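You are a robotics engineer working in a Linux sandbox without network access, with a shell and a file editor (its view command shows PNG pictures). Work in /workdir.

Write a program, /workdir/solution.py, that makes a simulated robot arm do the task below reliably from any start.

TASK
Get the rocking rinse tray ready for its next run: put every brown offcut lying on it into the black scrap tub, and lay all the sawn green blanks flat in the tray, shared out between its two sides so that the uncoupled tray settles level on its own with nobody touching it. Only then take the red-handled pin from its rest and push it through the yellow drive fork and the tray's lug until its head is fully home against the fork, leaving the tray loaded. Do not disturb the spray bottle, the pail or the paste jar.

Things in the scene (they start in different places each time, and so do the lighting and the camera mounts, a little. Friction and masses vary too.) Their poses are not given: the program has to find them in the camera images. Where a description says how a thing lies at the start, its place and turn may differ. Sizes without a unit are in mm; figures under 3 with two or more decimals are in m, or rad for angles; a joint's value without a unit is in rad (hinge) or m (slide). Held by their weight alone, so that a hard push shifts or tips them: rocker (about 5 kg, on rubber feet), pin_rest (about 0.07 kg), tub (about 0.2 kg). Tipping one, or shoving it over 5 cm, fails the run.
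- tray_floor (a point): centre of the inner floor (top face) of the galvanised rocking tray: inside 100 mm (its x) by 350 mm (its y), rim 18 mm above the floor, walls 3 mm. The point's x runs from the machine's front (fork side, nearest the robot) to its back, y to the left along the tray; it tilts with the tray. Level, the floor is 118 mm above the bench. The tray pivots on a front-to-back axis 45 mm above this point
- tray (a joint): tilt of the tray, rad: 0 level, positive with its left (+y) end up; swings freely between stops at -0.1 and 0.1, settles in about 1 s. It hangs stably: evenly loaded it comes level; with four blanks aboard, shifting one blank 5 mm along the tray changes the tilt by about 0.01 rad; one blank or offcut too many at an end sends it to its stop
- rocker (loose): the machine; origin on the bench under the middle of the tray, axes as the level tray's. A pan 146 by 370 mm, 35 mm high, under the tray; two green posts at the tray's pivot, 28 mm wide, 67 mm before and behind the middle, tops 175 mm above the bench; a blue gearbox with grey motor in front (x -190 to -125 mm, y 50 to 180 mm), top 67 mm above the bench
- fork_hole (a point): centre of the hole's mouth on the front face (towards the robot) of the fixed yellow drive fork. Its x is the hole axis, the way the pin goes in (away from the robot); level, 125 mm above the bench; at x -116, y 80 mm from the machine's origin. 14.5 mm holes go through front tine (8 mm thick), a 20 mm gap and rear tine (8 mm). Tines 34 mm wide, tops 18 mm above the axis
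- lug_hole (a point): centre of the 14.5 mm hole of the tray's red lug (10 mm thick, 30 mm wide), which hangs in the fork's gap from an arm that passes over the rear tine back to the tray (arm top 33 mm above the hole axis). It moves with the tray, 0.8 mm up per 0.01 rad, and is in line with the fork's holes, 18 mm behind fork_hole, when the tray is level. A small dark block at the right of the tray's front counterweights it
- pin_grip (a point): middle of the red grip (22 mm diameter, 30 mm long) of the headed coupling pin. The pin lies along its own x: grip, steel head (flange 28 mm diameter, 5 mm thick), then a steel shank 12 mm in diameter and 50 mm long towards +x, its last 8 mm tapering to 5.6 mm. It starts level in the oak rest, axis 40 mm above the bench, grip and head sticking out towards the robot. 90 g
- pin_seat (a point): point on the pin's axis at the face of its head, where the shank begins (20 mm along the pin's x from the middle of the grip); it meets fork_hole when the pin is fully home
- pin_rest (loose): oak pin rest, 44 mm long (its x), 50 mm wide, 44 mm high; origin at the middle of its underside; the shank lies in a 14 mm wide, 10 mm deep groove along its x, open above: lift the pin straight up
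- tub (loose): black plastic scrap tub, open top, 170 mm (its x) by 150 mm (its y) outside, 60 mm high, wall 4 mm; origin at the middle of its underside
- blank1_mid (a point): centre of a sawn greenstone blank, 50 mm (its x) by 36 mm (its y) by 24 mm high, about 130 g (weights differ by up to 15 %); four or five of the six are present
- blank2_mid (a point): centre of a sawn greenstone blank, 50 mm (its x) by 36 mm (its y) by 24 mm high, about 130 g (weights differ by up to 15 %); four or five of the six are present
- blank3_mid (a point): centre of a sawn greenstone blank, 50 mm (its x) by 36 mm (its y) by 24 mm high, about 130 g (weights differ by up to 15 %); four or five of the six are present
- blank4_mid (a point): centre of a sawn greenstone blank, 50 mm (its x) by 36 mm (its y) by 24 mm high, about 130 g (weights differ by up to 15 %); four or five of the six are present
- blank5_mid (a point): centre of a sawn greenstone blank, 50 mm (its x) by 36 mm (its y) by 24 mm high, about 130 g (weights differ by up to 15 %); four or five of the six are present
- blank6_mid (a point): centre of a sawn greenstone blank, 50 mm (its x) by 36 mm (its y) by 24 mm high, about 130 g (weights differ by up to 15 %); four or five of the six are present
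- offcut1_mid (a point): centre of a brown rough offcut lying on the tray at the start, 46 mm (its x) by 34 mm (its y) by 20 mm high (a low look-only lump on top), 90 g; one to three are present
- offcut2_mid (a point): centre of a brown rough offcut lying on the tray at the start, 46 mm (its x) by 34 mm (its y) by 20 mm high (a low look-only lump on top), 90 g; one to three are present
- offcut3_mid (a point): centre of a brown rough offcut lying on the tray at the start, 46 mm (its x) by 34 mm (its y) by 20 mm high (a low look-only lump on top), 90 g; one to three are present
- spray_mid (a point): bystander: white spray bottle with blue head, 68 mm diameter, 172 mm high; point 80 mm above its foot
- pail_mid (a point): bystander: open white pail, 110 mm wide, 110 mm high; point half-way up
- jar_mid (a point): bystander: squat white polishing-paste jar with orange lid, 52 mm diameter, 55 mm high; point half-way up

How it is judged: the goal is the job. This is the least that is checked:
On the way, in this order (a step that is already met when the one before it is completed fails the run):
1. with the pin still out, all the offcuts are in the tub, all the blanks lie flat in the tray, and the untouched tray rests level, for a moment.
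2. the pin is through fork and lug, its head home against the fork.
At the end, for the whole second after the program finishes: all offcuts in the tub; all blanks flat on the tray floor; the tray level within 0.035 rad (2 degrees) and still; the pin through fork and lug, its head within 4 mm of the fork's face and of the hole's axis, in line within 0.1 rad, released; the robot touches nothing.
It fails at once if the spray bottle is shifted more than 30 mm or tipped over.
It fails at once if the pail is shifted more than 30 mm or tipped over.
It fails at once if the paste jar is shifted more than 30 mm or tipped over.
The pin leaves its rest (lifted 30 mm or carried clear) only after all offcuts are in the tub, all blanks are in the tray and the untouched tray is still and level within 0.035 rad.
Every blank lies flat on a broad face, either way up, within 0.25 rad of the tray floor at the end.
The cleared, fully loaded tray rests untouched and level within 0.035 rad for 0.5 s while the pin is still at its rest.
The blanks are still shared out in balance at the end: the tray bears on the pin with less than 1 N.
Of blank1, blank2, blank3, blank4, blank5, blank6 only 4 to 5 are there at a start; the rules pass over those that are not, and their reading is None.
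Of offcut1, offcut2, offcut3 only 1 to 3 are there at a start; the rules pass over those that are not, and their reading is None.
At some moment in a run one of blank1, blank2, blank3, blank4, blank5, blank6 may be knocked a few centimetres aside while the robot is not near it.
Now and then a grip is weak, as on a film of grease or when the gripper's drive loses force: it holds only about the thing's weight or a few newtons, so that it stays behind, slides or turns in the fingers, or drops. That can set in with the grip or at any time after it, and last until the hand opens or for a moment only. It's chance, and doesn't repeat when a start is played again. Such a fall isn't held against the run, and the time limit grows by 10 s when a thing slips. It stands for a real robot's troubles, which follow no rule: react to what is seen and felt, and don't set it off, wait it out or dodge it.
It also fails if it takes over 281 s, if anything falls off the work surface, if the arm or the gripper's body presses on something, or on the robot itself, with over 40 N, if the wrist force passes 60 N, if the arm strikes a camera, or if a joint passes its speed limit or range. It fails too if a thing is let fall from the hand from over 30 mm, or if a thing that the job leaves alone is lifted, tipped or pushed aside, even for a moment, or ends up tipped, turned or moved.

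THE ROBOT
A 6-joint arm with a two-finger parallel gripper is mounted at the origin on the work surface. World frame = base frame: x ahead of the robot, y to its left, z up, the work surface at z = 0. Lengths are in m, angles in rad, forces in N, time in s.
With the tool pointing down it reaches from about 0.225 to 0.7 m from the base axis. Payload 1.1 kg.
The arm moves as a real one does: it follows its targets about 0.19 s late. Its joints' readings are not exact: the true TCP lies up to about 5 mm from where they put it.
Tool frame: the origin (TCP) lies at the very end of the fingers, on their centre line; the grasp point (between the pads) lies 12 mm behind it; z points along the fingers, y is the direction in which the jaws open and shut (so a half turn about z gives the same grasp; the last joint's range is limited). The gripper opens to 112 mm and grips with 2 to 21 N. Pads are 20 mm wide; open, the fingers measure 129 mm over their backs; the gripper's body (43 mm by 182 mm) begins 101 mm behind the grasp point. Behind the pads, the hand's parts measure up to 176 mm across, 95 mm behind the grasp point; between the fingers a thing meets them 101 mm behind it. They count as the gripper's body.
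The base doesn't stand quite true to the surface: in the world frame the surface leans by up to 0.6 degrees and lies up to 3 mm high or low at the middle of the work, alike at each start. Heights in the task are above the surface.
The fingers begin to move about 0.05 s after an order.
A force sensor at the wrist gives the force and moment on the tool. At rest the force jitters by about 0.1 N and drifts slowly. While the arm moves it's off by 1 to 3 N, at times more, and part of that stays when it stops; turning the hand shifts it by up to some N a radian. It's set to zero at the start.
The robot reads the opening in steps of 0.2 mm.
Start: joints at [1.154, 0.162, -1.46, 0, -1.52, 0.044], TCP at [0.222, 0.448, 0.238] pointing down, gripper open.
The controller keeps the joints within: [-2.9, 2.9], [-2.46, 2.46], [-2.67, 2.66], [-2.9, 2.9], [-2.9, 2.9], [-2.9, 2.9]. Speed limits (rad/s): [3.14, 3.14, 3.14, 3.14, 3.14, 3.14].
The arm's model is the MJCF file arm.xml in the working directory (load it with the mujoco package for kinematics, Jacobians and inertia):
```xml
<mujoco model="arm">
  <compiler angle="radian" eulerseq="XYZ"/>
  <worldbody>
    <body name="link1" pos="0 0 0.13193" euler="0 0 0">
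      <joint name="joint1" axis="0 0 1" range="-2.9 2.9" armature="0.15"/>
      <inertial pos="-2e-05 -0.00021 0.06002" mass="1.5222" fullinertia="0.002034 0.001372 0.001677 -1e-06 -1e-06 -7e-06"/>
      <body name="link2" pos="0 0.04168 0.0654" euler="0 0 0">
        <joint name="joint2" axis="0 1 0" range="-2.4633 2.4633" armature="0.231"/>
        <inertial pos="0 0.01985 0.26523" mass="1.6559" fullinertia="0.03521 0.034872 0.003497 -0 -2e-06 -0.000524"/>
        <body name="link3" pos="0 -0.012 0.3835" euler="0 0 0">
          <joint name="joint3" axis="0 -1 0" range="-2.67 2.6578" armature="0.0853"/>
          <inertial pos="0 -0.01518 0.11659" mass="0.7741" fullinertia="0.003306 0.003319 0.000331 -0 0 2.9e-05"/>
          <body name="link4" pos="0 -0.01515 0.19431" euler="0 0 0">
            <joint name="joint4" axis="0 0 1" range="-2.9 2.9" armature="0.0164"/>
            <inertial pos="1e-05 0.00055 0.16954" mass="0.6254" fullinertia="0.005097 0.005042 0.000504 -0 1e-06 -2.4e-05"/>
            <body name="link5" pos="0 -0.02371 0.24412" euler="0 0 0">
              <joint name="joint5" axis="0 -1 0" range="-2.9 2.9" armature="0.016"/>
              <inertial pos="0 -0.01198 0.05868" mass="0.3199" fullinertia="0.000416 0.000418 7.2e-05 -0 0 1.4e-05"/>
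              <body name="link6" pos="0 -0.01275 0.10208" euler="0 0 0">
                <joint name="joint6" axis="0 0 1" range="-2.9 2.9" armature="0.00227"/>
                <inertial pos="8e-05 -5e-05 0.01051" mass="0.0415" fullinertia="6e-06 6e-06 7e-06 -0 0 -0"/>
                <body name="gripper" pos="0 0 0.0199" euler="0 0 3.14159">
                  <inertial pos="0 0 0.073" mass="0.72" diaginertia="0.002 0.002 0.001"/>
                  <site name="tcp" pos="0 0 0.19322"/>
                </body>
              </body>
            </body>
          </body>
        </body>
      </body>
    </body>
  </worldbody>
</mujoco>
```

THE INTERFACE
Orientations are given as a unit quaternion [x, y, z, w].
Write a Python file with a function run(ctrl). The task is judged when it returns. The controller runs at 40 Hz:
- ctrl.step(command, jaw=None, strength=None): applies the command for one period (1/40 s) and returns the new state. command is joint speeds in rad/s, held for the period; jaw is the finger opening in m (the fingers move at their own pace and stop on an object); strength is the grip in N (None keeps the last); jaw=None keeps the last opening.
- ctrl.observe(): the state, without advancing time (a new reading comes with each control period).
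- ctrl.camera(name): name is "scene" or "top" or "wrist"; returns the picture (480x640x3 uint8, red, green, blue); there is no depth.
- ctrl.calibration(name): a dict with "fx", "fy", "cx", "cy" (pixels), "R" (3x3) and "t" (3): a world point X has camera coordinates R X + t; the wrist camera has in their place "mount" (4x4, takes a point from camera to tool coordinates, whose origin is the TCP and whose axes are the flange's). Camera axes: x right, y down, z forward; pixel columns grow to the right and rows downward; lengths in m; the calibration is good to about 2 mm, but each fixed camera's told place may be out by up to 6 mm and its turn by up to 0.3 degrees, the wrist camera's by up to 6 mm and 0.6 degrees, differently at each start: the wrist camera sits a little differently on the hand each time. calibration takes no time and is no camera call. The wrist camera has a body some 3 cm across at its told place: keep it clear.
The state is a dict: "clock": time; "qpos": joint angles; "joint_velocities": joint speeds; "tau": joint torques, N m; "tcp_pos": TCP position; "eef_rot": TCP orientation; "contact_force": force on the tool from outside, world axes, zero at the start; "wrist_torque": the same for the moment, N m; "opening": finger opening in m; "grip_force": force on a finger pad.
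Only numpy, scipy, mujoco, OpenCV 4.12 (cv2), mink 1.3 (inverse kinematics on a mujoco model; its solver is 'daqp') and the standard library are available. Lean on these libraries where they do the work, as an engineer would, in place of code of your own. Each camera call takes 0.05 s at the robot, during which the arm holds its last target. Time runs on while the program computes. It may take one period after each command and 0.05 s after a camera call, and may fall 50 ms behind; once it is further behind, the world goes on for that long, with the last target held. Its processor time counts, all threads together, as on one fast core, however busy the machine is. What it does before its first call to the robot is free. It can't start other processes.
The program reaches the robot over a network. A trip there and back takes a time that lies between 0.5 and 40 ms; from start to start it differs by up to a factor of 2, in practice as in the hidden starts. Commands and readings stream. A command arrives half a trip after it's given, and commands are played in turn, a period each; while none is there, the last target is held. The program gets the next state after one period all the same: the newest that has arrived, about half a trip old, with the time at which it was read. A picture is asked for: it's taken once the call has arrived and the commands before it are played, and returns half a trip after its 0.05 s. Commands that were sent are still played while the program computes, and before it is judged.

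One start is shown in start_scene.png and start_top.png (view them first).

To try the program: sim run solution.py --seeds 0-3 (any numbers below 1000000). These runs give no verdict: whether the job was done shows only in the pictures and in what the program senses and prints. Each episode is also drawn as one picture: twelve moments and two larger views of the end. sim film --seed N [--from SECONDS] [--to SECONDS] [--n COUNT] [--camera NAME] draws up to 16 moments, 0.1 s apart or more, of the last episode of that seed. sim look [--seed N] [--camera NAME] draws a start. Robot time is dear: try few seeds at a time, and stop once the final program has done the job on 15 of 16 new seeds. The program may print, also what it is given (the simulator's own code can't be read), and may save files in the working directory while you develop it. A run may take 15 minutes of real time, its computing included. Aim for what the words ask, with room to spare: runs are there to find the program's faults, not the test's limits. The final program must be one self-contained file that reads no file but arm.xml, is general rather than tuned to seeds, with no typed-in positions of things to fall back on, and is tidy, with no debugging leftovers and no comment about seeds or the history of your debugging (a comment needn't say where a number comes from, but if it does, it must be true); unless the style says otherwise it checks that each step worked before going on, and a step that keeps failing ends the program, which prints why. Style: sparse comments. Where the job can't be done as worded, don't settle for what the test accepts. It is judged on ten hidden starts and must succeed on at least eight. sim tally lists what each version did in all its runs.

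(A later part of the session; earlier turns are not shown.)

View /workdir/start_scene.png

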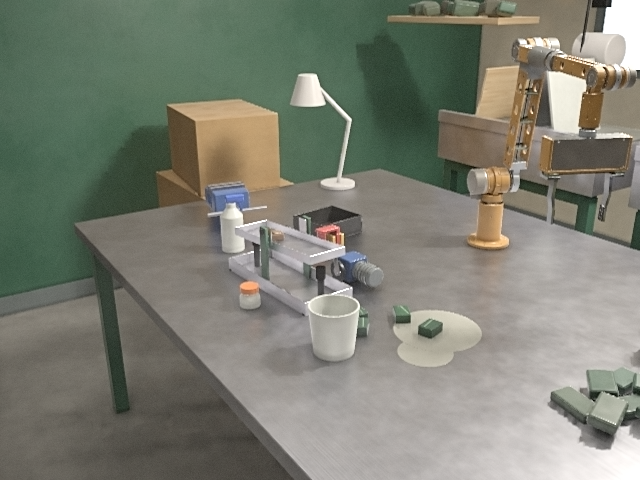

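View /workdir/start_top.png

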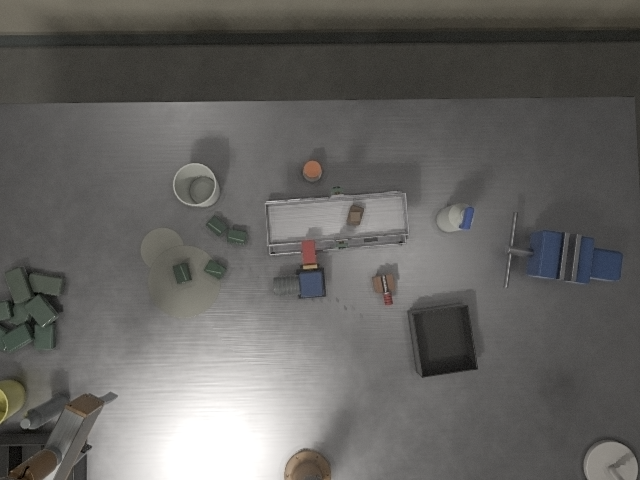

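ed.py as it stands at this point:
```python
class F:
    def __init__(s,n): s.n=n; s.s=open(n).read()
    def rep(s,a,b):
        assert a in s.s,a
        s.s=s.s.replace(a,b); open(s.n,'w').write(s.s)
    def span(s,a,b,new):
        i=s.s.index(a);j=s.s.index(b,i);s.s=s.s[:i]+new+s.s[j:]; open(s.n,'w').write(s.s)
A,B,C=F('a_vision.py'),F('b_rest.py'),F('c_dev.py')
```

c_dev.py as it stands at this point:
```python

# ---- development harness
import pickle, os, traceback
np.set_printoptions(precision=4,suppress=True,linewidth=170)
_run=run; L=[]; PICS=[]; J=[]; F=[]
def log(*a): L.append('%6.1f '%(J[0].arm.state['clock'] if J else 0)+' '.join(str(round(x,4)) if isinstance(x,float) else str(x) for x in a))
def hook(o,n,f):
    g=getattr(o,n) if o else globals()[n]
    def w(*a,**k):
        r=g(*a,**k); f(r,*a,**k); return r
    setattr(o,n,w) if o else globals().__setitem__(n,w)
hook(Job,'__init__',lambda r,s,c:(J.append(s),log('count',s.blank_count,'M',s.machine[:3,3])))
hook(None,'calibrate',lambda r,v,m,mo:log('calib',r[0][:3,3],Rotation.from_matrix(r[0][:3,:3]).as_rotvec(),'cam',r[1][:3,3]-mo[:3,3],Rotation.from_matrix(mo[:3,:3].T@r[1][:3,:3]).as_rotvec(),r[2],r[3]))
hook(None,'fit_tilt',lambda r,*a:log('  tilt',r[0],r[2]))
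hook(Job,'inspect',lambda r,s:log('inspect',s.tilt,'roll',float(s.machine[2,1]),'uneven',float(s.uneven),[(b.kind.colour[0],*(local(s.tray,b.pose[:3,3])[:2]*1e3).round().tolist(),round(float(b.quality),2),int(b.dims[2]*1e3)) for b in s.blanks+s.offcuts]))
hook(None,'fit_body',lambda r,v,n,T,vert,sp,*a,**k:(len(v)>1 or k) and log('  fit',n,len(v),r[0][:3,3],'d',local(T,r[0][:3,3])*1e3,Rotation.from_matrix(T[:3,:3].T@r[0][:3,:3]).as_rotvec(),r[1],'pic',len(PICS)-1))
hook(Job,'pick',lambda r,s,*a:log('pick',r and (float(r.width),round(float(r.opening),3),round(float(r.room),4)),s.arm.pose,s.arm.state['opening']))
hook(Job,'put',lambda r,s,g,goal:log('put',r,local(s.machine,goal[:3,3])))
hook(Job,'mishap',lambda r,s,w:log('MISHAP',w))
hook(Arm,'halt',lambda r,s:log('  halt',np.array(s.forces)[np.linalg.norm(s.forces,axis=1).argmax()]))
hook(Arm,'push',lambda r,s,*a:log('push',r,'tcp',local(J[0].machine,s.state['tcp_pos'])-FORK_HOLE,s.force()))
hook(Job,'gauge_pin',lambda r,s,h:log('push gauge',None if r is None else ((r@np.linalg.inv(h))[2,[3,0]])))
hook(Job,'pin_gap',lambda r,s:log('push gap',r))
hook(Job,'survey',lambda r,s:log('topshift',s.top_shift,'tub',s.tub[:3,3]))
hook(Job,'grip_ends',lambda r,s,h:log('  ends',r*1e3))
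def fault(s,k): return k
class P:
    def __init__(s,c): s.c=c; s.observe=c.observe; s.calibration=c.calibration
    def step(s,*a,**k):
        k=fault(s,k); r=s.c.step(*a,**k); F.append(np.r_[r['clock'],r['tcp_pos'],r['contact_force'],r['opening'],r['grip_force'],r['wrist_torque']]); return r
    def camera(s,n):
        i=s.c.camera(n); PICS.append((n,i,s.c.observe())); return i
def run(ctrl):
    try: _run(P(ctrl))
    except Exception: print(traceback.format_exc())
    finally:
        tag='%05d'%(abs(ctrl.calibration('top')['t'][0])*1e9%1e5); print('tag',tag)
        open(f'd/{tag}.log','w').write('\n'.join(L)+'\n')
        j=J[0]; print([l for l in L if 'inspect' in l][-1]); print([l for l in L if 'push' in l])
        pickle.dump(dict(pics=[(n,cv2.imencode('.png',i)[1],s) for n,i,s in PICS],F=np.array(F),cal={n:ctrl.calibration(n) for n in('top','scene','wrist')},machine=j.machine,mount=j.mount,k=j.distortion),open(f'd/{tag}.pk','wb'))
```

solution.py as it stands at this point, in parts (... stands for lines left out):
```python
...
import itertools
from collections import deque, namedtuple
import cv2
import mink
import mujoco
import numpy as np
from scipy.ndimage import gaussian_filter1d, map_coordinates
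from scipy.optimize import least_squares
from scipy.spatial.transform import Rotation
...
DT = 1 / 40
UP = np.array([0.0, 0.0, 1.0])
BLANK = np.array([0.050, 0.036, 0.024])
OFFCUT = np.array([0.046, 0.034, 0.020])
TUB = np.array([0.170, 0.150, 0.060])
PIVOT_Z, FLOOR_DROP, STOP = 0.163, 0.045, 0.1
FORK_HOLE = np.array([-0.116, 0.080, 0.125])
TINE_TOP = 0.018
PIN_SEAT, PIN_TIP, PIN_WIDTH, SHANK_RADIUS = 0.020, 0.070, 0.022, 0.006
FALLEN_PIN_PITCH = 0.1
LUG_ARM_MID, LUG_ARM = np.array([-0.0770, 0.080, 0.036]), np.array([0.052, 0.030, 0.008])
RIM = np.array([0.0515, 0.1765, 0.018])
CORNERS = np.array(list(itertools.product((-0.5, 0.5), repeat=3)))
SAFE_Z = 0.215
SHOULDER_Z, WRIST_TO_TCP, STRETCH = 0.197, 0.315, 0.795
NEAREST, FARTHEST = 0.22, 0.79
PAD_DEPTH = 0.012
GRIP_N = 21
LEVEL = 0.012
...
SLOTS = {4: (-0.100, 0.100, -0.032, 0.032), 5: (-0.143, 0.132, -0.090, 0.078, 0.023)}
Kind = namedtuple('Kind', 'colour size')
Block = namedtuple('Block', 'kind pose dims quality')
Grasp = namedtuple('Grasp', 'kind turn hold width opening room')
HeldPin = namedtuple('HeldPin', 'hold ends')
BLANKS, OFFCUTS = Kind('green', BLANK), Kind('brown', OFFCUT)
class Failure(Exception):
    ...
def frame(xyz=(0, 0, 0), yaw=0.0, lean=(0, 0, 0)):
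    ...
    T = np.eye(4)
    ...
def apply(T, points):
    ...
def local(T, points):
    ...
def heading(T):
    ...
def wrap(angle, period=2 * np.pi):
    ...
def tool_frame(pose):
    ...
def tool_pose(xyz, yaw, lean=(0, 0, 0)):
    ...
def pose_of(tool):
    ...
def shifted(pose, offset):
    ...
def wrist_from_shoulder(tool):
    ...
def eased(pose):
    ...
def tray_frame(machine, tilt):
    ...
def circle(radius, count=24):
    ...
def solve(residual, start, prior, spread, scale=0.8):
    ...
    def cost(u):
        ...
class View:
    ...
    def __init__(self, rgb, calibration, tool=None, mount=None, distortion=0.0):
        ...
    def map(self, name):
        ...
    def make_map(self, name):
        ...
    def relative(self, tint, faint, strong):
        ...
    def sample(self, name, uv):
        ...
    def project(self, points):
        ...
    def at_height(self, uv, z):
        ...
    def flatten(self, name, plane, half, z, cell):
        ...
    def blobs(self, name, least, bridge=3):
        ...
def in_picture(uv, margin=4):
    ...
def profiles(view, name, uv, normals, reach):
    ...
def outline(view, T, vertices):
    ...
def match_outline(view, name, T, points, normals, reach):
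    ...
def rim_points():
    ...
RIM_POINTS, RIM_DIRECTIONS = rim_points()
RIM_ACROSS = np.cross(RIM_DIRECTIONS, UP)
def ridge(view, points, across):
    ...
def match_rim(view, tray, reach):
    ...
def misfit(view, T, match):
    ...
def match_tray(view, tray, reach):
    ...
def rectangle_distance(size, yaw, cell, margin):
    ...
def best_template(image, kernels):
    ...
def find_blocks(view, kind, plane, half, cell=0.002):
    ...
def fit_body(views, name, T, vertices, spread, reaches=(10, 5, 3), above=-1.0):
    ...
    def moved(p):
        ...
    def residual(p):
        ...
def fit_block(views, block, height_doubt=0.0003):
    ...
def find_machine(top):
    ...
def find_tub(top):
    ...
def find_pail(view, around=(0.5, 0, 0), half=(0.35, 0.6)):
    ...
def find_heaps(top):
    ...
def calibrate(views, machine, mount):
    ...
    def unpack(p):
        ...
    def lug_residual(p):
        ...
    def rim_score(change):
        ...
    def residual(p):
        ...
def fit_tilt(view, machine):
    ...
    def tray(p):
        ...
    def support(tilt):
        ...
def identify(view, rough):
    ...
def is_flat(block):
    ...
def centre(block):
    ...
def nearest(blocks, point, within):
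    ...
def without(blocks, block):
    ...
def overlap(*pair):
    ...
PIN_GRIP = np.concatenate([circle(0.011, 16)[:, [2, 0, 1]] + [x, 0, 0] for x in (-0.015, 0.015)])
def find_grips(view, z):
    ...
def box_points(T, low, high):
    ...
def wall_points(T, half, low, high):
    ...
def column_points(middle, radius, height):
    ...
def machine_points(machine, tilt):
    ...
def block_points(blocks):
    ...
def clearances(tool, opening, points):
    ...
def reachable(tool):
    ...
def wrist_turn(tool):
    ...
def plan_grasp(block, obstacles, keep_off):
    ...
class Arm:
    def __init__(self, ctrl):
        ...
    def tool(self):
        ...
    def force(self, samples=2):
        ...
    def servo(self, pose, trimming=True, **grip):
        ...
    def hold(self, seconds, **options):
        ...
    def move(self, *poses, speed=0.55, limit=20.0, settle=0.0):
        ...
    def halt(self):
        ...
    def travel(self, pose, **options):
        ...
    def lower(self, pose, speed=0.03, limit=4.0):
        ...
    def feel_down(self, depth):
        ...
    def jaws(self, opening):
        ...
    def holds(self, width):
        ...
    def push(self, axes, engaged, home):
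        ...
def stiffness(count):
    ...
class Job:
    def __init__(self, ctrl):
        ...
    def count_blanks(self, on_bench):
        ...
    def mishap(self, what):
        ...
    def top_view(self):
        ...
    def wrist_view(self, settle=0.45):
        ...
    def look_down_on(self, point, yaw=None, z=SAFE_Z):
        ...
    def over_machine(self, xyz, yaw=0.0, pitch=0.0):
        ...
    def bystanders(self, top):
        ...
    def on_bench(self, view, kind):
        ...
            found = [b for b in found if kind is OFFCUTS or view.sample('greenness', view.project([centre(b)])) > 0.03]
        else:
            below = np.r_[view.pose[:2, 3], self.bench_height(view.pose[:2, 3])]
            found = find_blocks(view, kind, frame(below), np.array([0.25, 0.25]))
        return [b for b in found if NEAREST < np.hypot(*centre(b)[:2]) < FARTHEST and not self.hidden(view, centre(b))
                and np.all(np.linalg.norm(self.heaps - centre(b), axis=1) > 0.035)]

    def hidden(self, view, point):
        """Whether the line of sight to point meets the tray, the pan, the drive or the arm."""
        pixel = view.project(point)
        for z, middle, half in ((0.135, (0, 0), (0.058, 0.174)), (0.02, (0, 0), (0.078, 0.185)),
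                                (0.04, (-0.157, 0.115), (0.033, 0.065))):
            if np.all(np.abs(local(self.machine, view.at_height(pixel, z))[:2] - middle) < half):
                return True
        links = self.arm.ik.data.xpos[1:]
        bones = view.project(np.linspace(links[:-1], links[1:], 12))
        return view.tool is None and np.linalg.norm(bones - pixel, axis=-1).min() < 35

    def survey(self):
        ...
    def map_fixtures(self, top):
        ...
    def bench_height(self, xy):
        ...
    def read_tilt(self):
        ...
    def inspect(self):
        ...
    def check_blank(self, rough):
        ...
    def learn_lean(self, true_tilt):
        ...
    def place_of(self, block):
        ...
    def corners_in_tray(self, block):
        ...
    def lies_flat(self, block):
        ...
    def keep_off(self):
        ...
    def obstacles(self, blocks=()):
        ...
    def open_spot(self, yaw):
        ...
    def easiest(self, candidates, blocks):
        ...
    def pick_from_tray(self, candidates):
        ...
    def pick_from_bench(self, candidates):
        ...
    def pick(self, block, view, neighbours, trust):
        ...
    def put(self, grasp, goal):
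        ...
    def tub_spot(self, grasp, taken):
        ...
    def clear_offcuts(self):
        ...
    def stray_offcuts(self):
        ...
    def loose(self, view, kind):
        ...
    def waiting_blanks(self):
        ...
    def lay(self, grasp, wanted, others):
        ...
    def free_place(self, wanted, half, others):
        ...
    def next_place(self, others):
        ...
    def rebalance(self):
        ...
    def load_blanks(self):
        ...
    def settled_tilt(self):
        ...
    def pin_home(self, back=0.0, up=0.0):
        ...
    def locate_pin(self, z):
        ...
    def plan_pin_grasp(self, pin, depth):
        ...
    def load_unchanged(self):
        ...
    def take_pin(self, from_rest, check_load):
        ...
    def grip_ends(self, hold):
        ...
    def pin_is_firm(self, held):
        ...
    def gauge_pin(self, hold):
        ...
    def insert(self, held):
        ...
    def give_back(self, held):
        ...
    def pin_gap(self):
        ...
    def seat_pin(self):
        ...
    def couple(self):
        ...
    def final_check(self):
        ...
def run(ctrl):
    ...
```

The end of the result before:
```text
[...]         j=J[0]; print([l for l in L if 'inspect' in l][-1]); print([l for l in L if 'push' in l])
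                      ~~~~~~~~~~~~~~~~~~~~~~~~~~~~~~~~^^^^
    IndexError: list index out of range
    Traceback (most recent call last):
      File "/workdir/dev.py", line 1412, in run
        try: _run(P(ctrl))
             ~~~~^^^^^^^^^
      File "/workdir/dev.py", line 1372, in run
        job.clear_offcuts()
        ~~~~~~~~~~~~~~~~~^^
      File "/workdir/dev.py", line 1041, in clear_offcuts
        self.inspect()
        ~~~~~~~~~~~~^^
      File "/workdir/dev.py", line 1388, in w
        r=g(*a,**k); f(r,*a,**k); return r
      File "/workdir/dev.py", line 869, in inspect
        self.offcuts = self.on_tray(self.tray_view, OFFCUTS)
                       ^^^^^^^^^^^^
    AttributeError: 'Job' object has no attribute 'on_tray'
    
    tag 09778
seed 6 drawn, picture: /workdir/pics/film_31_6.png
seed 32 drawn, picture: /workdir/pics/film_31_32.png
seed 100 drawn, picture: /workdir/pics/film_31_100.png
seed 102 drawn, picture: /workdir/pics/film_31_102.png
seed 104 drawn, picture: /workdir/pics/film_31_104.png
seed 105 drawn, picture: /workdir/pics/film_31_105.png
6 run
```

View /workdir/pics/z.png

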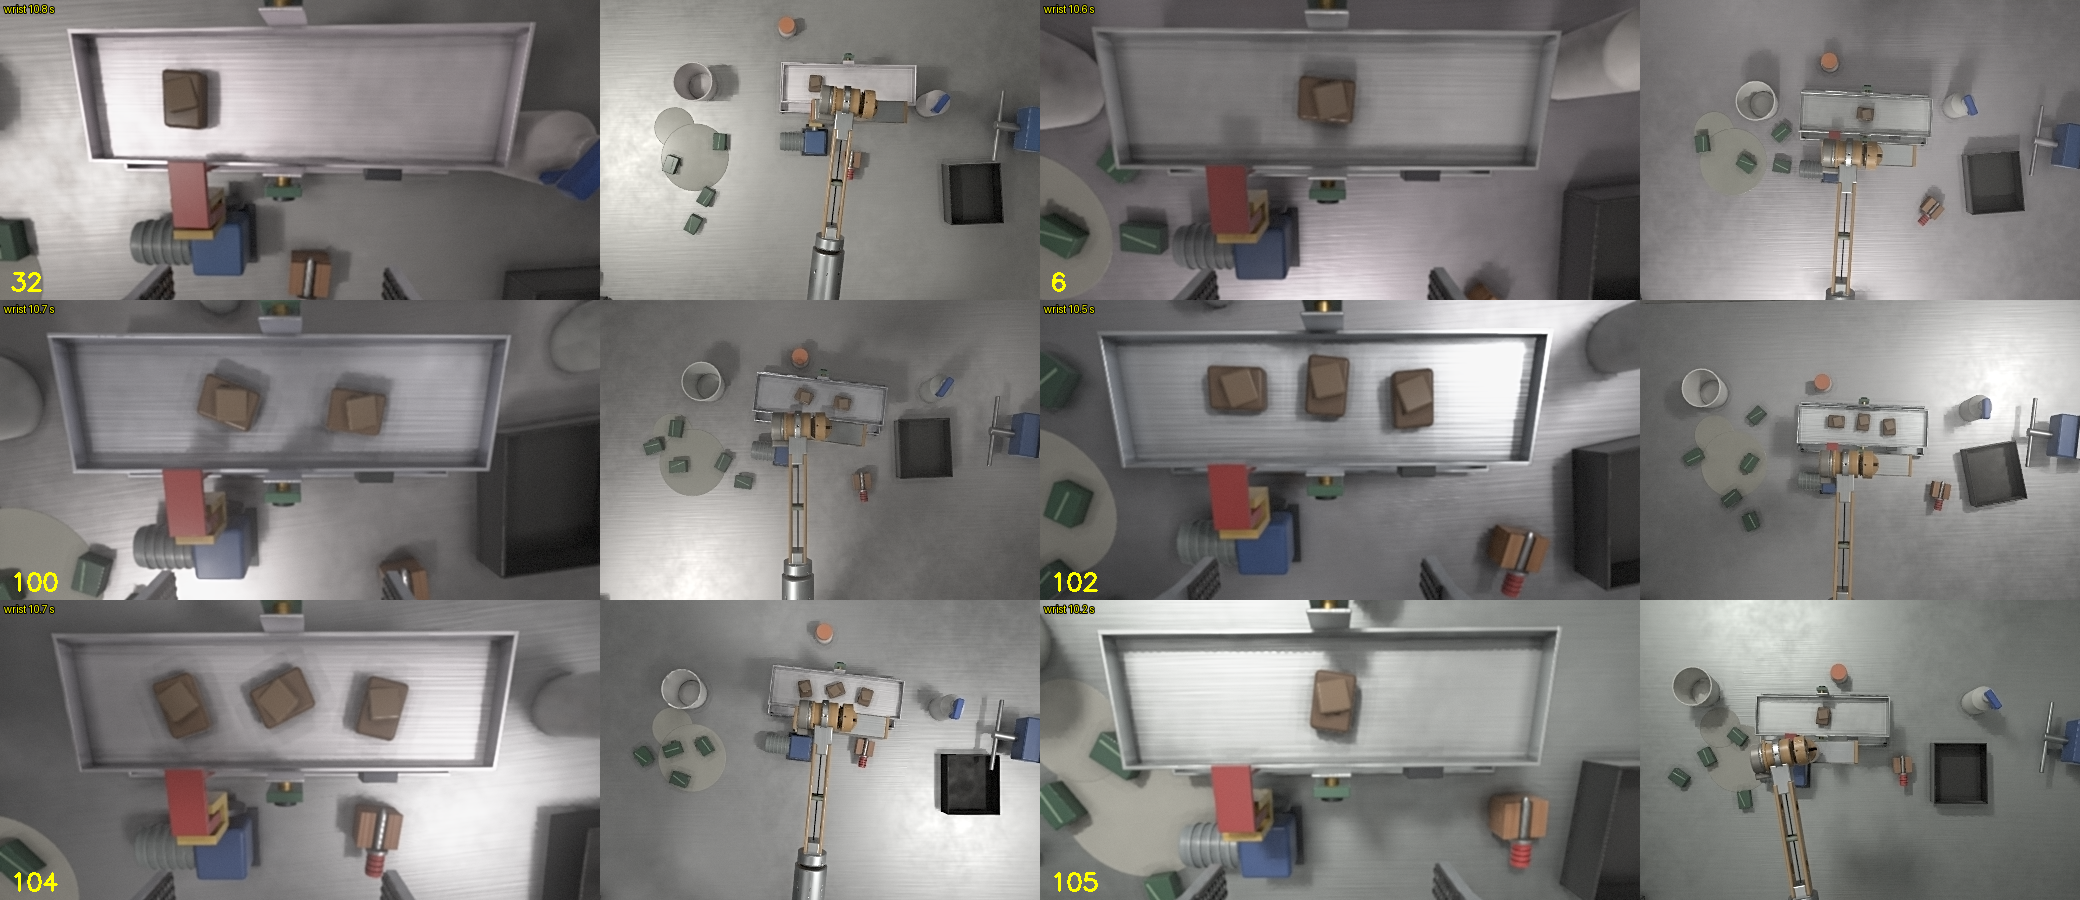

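```bash
cd /workdir; python3 - <<'E'
from ed import *
B.rep("    def hidden(",'''    def on_tray(self, view, kind):
        found = [fit_block([view], b) for b in find_blocks(view, kind, self.tray, RIM[:2] + 0.006)]
        return [b for b in found if b.quality > 0.15]

    def hidden(''')
C.rep("        pickle.dump(","        t=j.top_view(); print('moved mm: pail',(find_pail(t)-find_pail(j.first_top))[:2]*1e3,'tub',(find_tub(t)-find_tub(j.first_top))[:2,3]*1e3)\n        pickle.dump(")
E
sh mk; python3 - <<'E'
import re
s=open('solution.py').read()
print({a for a in re.findall(r'(?:self|arm|job|view|top)\.(\w+)\(',s) if f'def {a}(' not in s},[i for i,l in enumerate(s.split('\n')) if len(l)>120])
E
sed -n '/^class Job/,/# The pin/p' solution.py
```

```text
set() [989, 1197]
class Job:
    def __init__(self, ctrl):
        self.ctrl, self.arm = ctrl, Arm(ctrl)
        self.park = self.arm.pose
        self.mount, self.distortion = np.array(ctrl.calibration('wrist')['mount']), 0.0
        self.top_shift = np.zeros(2)
        self.first_top = top = self.top_view()
        self.machine, self.heaps = find_machine(top), find_heaps(top)
        self.tub = self.pail = self.fixtures = self.pin_rest = None
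        self.tilt, self.known_tilts, self.uneven = 0.0, 0, 0.0
        self.tray, self.tray_view = tray_frame(self.machine, 0), None
        self.blanks, self.offcuts, self.checked, self.phantoms = [], [], [], []
        self.mishaps, self.dropped_blank = 0, False
        self.blank_count = min(SLOTS)
        self.count_blanks(self.on_bench(top, BLANKS))

    def count_blanks(self, on_bench):
        sure = sum(b.kind is BLANKS and b.quality > 0.55 for b in on_bench)
        self.blank_count = int(np.clip(len(self.blanks) + sure, self.blank_count, max(SLOTS)))

    def mishap(self, what):
        self.mishaps += 1
        print(f"{self.arm.state['clock']:.0f} s: {what}")
        if self.mishaps > 10:
            raise Failure(f'too many failed tries; the last: {what}')

    # Looking

    def top_view(self):
        view = View(self.ctrl.camera('top'), self.ctrl.calibration('top'))
        view.pose[:2, 3] += self.top_shift
        return view

    def wrist_view(self, settle=0.45):
        self.arm.hold(settle)
        rgb = self.ctrl.camera('wrist')
        self.arm.state = self.ctrl.observe()
        return View(rgb, self.ctrl.calibration('wrist'), self.arm.tool(), self.mount, self.distortion)

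    def look_down_on(self, point, yaw=None, z=SAFE_Z):
        bearing = np.arctan2(point[1], point[0])
        for turn, back in ((bearing if yaw is None else yaw, 0.08), (bearing, 0.08), (bearing, 0.0)):
            pose = tool_pose(apply(frame((point[0], point[1], z), turn), (-back, 0, 0)), turn)
            if reachable(tool_frame(pose)):
                self.arm.travel(pose)
                return self.wrist_view()
        raise Failure('a thing lies out of reach')

    def over_machine(self, xyz, yaw=0.0, pitch=0.0):
        return pose_of(self.machine @ tool_frame([*xyz, yaw, 0, pitch, 0]))

    def bystanders(self, top):
        """Obstacle points for the jar and the tall blue things, such as the bottle's head."""
        for blob in top.blobs('blue', 40):
            if np.linalg.norm(local(self.machine, top.at_height(blob.mean(0), 0.067))[:2] - (-0.157, 0.08)) > 0.07:
                yield column_points(top.at_height(blob.mean(0), 0.165), 0.05, 0.177)
        for blob in top.blobs('brown', 200):
            lid = top.at_height(blob, 0.055)
            radius = cv2.minEnclosingCircle(lid[:, :2].astype(np.float32))[1]
            if 0.022 < radius < 0.033 and abs(local(self.machine, lid.mean(0))[0]) > 0.085:
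                yield column_points(lid.mean(0), 0.032, 0.058)

    def on_bench(self, view, kind):
        if view.tool is None:
            found = find_blocks(view, kind, frame((0.4, 0, 0)), np.array([0.4, 0.7]), 0.0025)
            found = [b for b in found if kind is OFFCUTS or view.sample('greenness', view.project([centre(b)])) > 0.03]
        else:
            below = np.r_[view.pose[:2, 3], self.bench_height(view.pose[:2, 3])]
            found = find_blocks(view, kind, frame(below), np.array([0.25, 0.25]))
        return [b for b in found if NEAREST < np.hypot(*centre(b)[:2]) < FARTHEST and not self.hidden(view, centre(b))
                and np.all(np.linalg.norm(self.heaps - centre(b), axis=1) > 0.035)]

    def on_tray(self, view, kind):
        found = [fit_block([view], b) for b in find_blocks(view, kind, self.tray, RIM[:2] + 0.006)]
        return [b for b in found if b.quality > 0.15]

    def hidden(self, view, point):
        """Whether the line of sight to point meets the tray, the pan, the drive or the arm."""
        pixel = view.project(point)
        for z, middle, half in ((0.135, (0, 0), (0.058, 0.174)), (0.02, (0, 0), (0.078, 0.185)),
                                (0.04, (-0.157, 0.115), (0.033, 0.065))):
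            if np.all(np.abs(local(self.machine, view.at_height(pixel, z))[:2] - middle) < half):
                return True
        links = self.arm.ik.data.xpos[1:]
        bones = view.project(np.linspace(links[:-1], links[1:], 12))
        return view.tool is None and np.linalg.norm(bones - pixel, axis=-1).min() < 35

    def survey(self):
        views = []
        for spot, yaw, pitch in (((-0.04, 0.0, 0.23), 1.5, 0), ((-0.15, 0.03, 0.22), 0, -0.55),
                                 ((-0.05, 0.11, 0.23), -1.5, 0), ((-0.10, 0.0, 0.26), 0, 0)):
            self.arm.travel(self.over_machine(spot, yaw, pitch))
            views.append(self.wrist_view(0.6))
        rough = self.machine
        self.machine, self.mount, self.distortion, support = calibrate(views, rough, self.mount)
        if support < 50:
            raise Failure('the wrist views of the tray do not agree')
        top = self.first_top
        self.top_shift = (apply(self.machine, FORK_HOLE) - apply(rough, FORK_HOLE))[:2]
        top.pose[:2, 3] += self.top_shift
        self.map_fixtures(top)

    def map_fixtures(self, top):
        self.tub, self.pail = find_tub(top), find_pail(top)
        self.tub[2, 3] = self.bench_height(self.tub[:2, 3])
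        self.fixtures = np.concatenate([wall_points(self.tub, TUB / 2 - 0.002, 0, TUB[2]), *self.bystanders(top)])

    def bench_height(self, xy):
        # The machine's measured lean is partly the arm's own error, so only half of it is believed.
        return (self.machine[2, 3] - local(self.machine, (xy[0], xy[1], 0))[2]) / 2

    def read_tilt(self):
        for x in (-0.10, -0.13, -0.07):
            self.arm.travel(self.over_machine((x, 0.0, 0.26)))
            self.tray_view = self.wrist_view()
            self.tilt, self.tray, support = fit_tilt(self.tray_view, self.machine)
            if support >= 50:
                return
        raise Failure("the tray's tilt cannot be read")

    def inspect(self):
        """Read the tray's tilt and what lies on it."""
        self.read_tilt()
        self.offcuts = self.on_tray(self.tray_view, OFFCUTS)
        self.checked = [self.check_blank(b) for b in self.on_tray(self.tray_view, BLANKS)]
        self.blanks = []
        for _, block in sorted(self.checked, key=lambda entry: -entry[1].quality):
            block = block._replace(pose=self.tray @ block.pose)
            if block.quality > 0.25 and not nearest(self.blanks, centre(block), 0.012):
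                self.blanks.append(block)
        if self.blanks and not self.offcuts:
            lever, k = sum(map(self.place_of, self.blanks)), stiffness(len(self.blanks))
            if abs(lever + self.uneven) > 1.6 * STOP * k:
                self.learn_lean(-np.sign(lever + self.uneven) * STOP)
            if abs(self.tilt) < 0.9 * STOP:
                self.uneven = -self.tilt * k - lever

    def check_blank(self, rough):
        """Look straight down on a blank that is new or has moved: rough place and fit, in the tray's frame."""
        place = local(self.tray, centre(rough))
        for entry in self.checked:
            if np.linalg.norm(entry[0] - place) < 0.003:
                return entry
        block = identify(self.look_down_on(centre(rough), heading(self.machine)), rough)
        return place, block._replace(pose=np.linalg.inv(self.tray) @ block.pose)

    def learn_lean(self, true_tilt):
        """Correct the machine's lean when the tilt is known: the tray is empty or on a stop."""
        error = self.tilt - true_tilt
        if abs(error) < 0.025:
            self.known_tilts += 1
            roll = error / self.known_tilts
            self.machine = self.machine @ frame(PIVOT_Z * UP, lean=(roll, 0, 0)) @ frame(-PIVOT_Z * UP)
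            self.tilt -= roll

    def place_of(self, block):
        return local(self.tray, centre(block))[1]

    def corners_in_tray(self, block):
        return local(self.tray, apply(block.pose, CORNERS * block.dims))

    def lies_flat(self, block):
        return (is_flat(block) and block.quality > 0.45
                and np.all(np.abs(self.corners_in_tray(block)[:, :2]) < RIM[:2] + 0.001)
                and all(overlap(block, other) < 100 for other in without(self.blanks, block)))

    # Blocks

    def keep_off(self):
        return np.r_[self.fixtures, column_points(self.pail, 0.057, 0.111)]

    def obstacles(self, blocks=()):
        return np.r_[self.keep_off(), machine_points(self.machine, self.tilt), block_points(blocks)]

    def open_spot(self, yaw):
        """The place on the bench that is farthest from everything, turned by yaw from its bearing."""
        top = self.top_view()
        loose = [centre(b) + circle(0.05) for kind in (BLANKS, OFFCUTS) for view in (self.first_top, top)
                 for b in self.on_bench(view, kind)]
        things = np.concatenate([self.obstacles()[::5], *loose])[:, :2]
        spots = [r * np.array([np.cos(a), np.sin(a)]) for r in (0.36, 0.42) for a in np.linspace(-0.8, 0.8, 13)]
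        spot = max(spots, key=lambda xy: np.linalg.norm(things - xy, axis=1).min())
        return frame(np.r_[spot, self.bench_height(spot)], np.arctan2(spot[1], spot[0]) + yaw)

    def easiest(self, candidates, blocks):
        """The first candidate with room for the hand, or else the one with most, and the hand's yaw for it."""
        choices = []
        for block in candidates:
            grasp = plan_grasp(block, self.obstacles(without(blocks, block)), self.keep_off())
            if grasp:
                choices.append((grasp.room, block, heading(block.pose @ grasp.turn @ grasp.hold)))
                if grasp.room > 0.006:
                    break
        return max(choices, key=lambda choice: choice[0], default=(0, candidates[0], None))[1:]

    def pick_from_tray(self, candidates):
        """Returns the grasp, or None, and the blocks that stay behind."""
        blocks = self.blanks + self.offcuts
        rough, yaw = self.easiest(candidates, blocks)
        view = self.look_down_on(centre(rough), yaw)
        block, others = identify(view, rough), without(blocks, rough)
        self.checked = [e for e in self.checked if np.linalg.norm(apply(self.tray, e[0]) - centre(rough)) > 0.02]
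        piled = any(overlap(block, other) > 100 for other in others)
        return self.pick(block, view, others, 0.3 if block.quality > 0.6 and not piled else 1.0), others

    def pick_from_bench(self, candidates):
        rough, yaw = self.easiest(candidates, candidates)
        for _ in range(2):
            view = self.look_down_on(centre(rough), yaw)
            blocks = [fit_block([view], b) for b in self.on_bench(view, rough.kind)]
            self.count_blanks(blocks)
            expected, rough = centre(rough), nearest(blocks, centre(rough), 0.09)
            if rough is None or np.linalg.norm(centre(rough) - expected) < 0.025:
                break
        block = rough and identify(view, rough)
        if block is None or block.quality < 0.35:
            self.phantoms.append(expected)
            return self.mishap('no block where the top camera showed one')
        if np.linalg.norm(centre(block) - self.pail) < 0.14:
            pail = find_pail(view, self.pail, (0.09, 0.09))
            if np.linalg.norm(pail - self.pail) < 0.018:
                self.pail = pail
        return self.pick(block, view, without(blocks, rough), 0.5)

    def pick(self, block, view, neighbours, trust):
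        """Grasp and lift a block; trust weighs its height by parallax. Returns the grasp, or None."""
        arm = self.arm
        obstacles = self.obstacles(neighbours)
        grasp = plan_grasp(block, obstacles, self.keep_off())
        if not is_flat(block) and (block.kind is OFFCUTS or grasp is None or grasp.room < 0.002):
            grasp = plan_grasp(block._replace(kind=block.kind._replace(size=block.dims)), obstacles, self.keep_off())
        if grasp is None or grasp.room < -0.003:
            return self.mishap('no room to grasp a block')
        arm.hold(DT, jaw=grasp.opening)
        if not arm.travel(shifted(pose_of(block.pose @ grasp.turn @ grasp.hold), 0.045 * UP)):
            return self.mishap('the way down to a block is blocked')
        close_view = self.wrist_view(0.3)
        seen = fit_block([view, close_view], block, 0.01)
        if fit_block([close_view], seen).quality < 0.2:
            return self.mishap('a block is no longer where it was seen')
        target = shifted(pose_of(seen.pose @ grasp.turn @ grasp.hold), (1 - trust) * (centre(block) - centre(seen)) * UP)
        if not arm.move(shifted(target, 0.028 * UP), target, speed=0.075, limit=7):
            arm.move(shifted(arm.pose, 0.003 * UP))
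            if arm.pose[2] > target[2] + 0.009:
                return self.mishap('the fingers met something on the way down')
        arm.hold(0.15)
        arm.jaws(0.0)
        if arm.holds(grasp.width):
            arm.move(shifted(arm.pose, 0.025 * UP), speed=0.12)
            arm.hold(0.15)
        if not arm.holds(grasp.width):
            arm.jaws(grasp.opening)
            return self.mishap('a block did not come up with the fingers')
        return grasp

    def put(self, grasp, goal):
        """Carry the held block to the pose goal and let go. Returns whether it got there."""
        arm, kind = self.arm, grasp.kind
        target = pose_of(goal @ grasp.hold)
        while not arm.travel(shifted(target, 0.05 * UP)):
            self.mishap('the way down with a block is blocked')
        view = self.wrist_view(0.1)
        if not arm.holds(grasp.width):
            self.mishap('a block slipped in the fingers')
            self.dropped_blank |= kind.colour == BLANKS.colour
            if arm.state['opening'] > 0.01:
                arm.lower(target)
            arm.jaws(grasp.opening)
            return False
        expected = view.tool @ np.linalg.inv(grasp.hold)
        seen, _ = fit_body([view], kind.colour, expected, CORNERS * kind.size, (0.0003, 0.0003, 0.01, 0, 0), above=0)
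        sag = np.clip(expected[2, 3] - seen[2, 3] - 0.003, 0, 0.015)
        if arm.move(shifted(target, (0.01 + sag) * UP), speed=0.11, limit=7):
            arm.lower(shifted(target, 0.001 * UP), speed=0.02)
        arm.jaws(grasp.width + 0.010)
        arm.move(shifted(arm.pose, 0.03 * UP), speed=0.15)
        return True

    def tub_spot(self, grasp, taken):
        obstacles = self.obstacles()
        obstacles = obstacles[np.linalg.norm(obstacles[:, :2] - self.tub[:2, 3], axis=1) < 0.25]
        options = []
        for x, y, quarter in itertools.product((-0.05, 0.05, 0.0), (0.0, -0.041, 0.041), range(4)):
            goal = self.tub @ frame((x, y, 0.008 + grasp.kind.size[2] / 2), quarter * np.pi / 2)
            tool = goal @ grasp.hold
            if reachable(tool):
                room = min(*clearances(tool, grasp.width + 0.01, obstacles), 0.015)
                on_top = any(overlap(Block(OFFCUTS, goal, grasp.kind.size, 1), other) > 0 for other in taken)
                score = room - 0.012 * on_top - 0.002 * wrist_turn(tool) - 0.1 * abs(y)
                options.append((score, goal @ frame(OFFCUT[2] * on_top * UP)))
        if not options:
            raise Failure('the tub is out of reach')
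        return max(options, key=lambda option: option[0])[1]

    def clear_offcuts(self):
        self.inspect()
        total, scrapped = len(self.offcuts), []
        while True:
            strays = self.stray_offcuts() if len(self.offcuts) + len(scrapped) < total else []
            if not strays and not self.offcuts:
                break
            grasp = self.pick_from_bench(strays) if strays else self.pick_from_tray(self.offcuts)[0]
            if grasp:
                goal = self.tub_spot(grasp, scrapped)
                if self.put(grasp, goal):
                    scrapped.append(Block(OFFCUTS, goal, grasp.kind.size, 1))
            self.inspect()
        self.learn_lean(0.0)
        if len(scrapped) < total:
            view = self.look_down_on(self.tub[:3, 3])
            if len(find_blocks(view, OFFCUTS, self.tub, TUB[:2] / 2)) < total:
                raise Failure('a dropped offcut is neither in the tub nor to be found')

    def stray_offcuts(self):
        self.arm.travel(self.park)
        self.arm.hold(0.3)
        top = self.top_view()
        self.map_fixtures(top)
        scenery = self.on_bench(self.first_top, OFFCUTS)
        return [b for b in self.loose(top, OFFCUTS)
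                if not nearest(scenery, centre(b), 0.025)
                and np.any(np.abs(local(self.tub, centre(b))[:2]) > TUB[:2] / 2)]

    def loose(self, view, kind):
        """The blocks that a view shows on the bench, clear and near ones first, less what twice proved to be none."""
        found = [b for b in self.on_bench(view, kind)
                 if sum(np.linalg.norm(centre(b) - point) < 0.02 for point in self.phantoms) < 2]
        return sorted(found, key=lambda b: (b.quality < 0.6, np.linalg.norm(centre(b))))

    def waiting_blanks(self):
        """Blanks still on the bench. Glare can hide one from the top camera, so the wrist camera looks too."""
        found = self.loose(self.top_view(), BLANKS)
        if not found:
            self.arm.travel(self.park)
            self.arm.hold(0.3)
            found = self.loose(self.top_view(), BLANKS)
        for bearing in np.linspace(0.9, -0.9, 5):
            if found:
                break
            view = self.look_down_on(apply(frame(yaw=bearing), (0.62, 0, 0)), z=0.27)
            found = [b for b in self.loose(view, BLANKS) if identify(view, b).quality > 0.65]
        return found

    def lay(self, grasp, wanted, others):
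        """Lay the held blank in the free stretch of the tray that is nearest the place wanted."""
        if grasp.kind is not BLANKS:  # Held on edge: set it down where there is room to turn it flat.
            spot = self.open_spot(-heading(grasp.hold)) @ frame((grasp.kind.size[2] / 2 + 0.002) * UP)
            self.put(grasp, spot)
            return
        obstacles, options = self.obstacles(), []
        lever = sum(map(self.place_of, others)) + self.uneven
        for quarter in range(4):
            turn = frame(yaw=quarter * np.pi / 2)
            jaws_lengthwise = abs((turn @ grasp.hold)[1, 1]) > 0.5
            y = self.free_place(wanted, BLANK[1 - quarter % 2] / 2 + 0.014 * jaws_lengthwise, others)
            if y is None:
                continue
            tilt = np.clip(-(lever + y) / stiffness(len(others) + 1), -STOP, STOP)
            goal = tray_frame(self.machine, tilt) @ frame((0, y, BLANK[2] / 2)) @ turn
            tool = goal @ grasp.hold
            if reachable(tool):
                tight = max(0.0, 0.004 - clearances(tool, grasp.width + 0.01, obstacles).min())
                options.append((abs(y - wanted) + 20 * tight + 0.004 * (quarter % 2) + 0.001 * wrist_turn(tool), goal))
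        if not options:
            raise Failure('no free place is left in the tray')
        self.put(grasp, min(options, key=lambda option: option[0])[1])

    def free_place(self, wanted, half, others):
        places = np.arange(-0.170 + half, 0.170 - half, 0.0005)
        for block in others:
            span = self.corners_in_tray(block)[:, 1]
            places = places[(places < span.min() - half - 0.004) | (places > span.max() + half + 0.004)]
        return places[np.abs(places - wanted).argmin()] if len(places) else None

    def next_place(self, others):
        """The next empty slot, shifted by its share of the imbalance that is foreseen."""
        places = [self.place_of(block) for block in others]
        slots = list(SLOTS[max(self.blank_count, min(len(places) + 1, 5))])
        for y in places[:len(slots) - 1]:
            slots.remove(min(slots, key=lambda slot: abs(slot - y)))
        return slots[0] - (sum(places) + self.uneven + sum(slots)) / len(slots)

    def rebalance(self):
        """Shift the blank that can take up most of the tilt, if possible within its own side."""
        shift, options = self.tilt * stiffness(len(self.blanks)), []
        if abs(self.tilt) > 0.9 * STOP:
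            shift = max(shift, -sum(map(self.place_of, self.blanks)) - self.uneven, key=lambda s: s * self.tilt)
        for block in self.blanks:
            wanted = self.place_of(block) + shift
            y = self.free_place(wanted, BLANK[1] / 2, without(self.blanks, block))
            if y is not None:
                cost = abs(y - wanted) + 0.3 * max(0.0, 0.02 - abs(y)) + 0.3 * np.ptp(self.corners_in_tray(block)[:, 1])
                options.append((cost, block, wanted))
        if not options:
            raise Failure('no blank can be shifted to level the tray')
        _, block, wanted = min(options, key=lambda option: option[0])
        grasp, others = self.pick_from_tray([block])
        if grasp:
            self.lay(grasp, wanted, others)

    def load_blanks(self):
        """Returns once every blank lies flat in the tray and the tray rests level."""
        shifts, bench_clear_at = 0, None
        for _ in range(20):
            self.inspect()
            askew, waiting = [b for b in self.blanks if not self.lies_flat(b)], []
            if not askew and len(self.blanks) < max(SLOTS) and len(self.blanks) != bench_clear_at:
                waiting = self.waiting_blanks()
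                if not waiting:
                    if len(self.blanks) < (self.blank_count if self.dropped_blank else min(SLOTS)):
                        raise Failure('a blank is missing')
                    self.blank_count = bench_clear_at = len(self.blanks)
                    continue
            if askew or waiting:
                grasp, others = self.pick_from_tray(askew) if askew else (self.pick_from_bench(waiting), self.blanks)
                if grasp:
                    self.lay(grasp, self.next_place(others), others)
            elif abs(self.settled_tilt()) < (LEVEL if shifts < 2 else 1.6 * LEVEL):
                return
            else:
                shifts += 1
                self.rebalance()
        raise Failure('the tray does not come level')

    def settled_tilt(self):
        for _ in range(8):
            before = self.tilt
            self.read_tilt()
            if abs(self.tilt - before) < 0.003:
                return self.tilt
        raise Failure('the tray does not come to rest')

    # The pin
```

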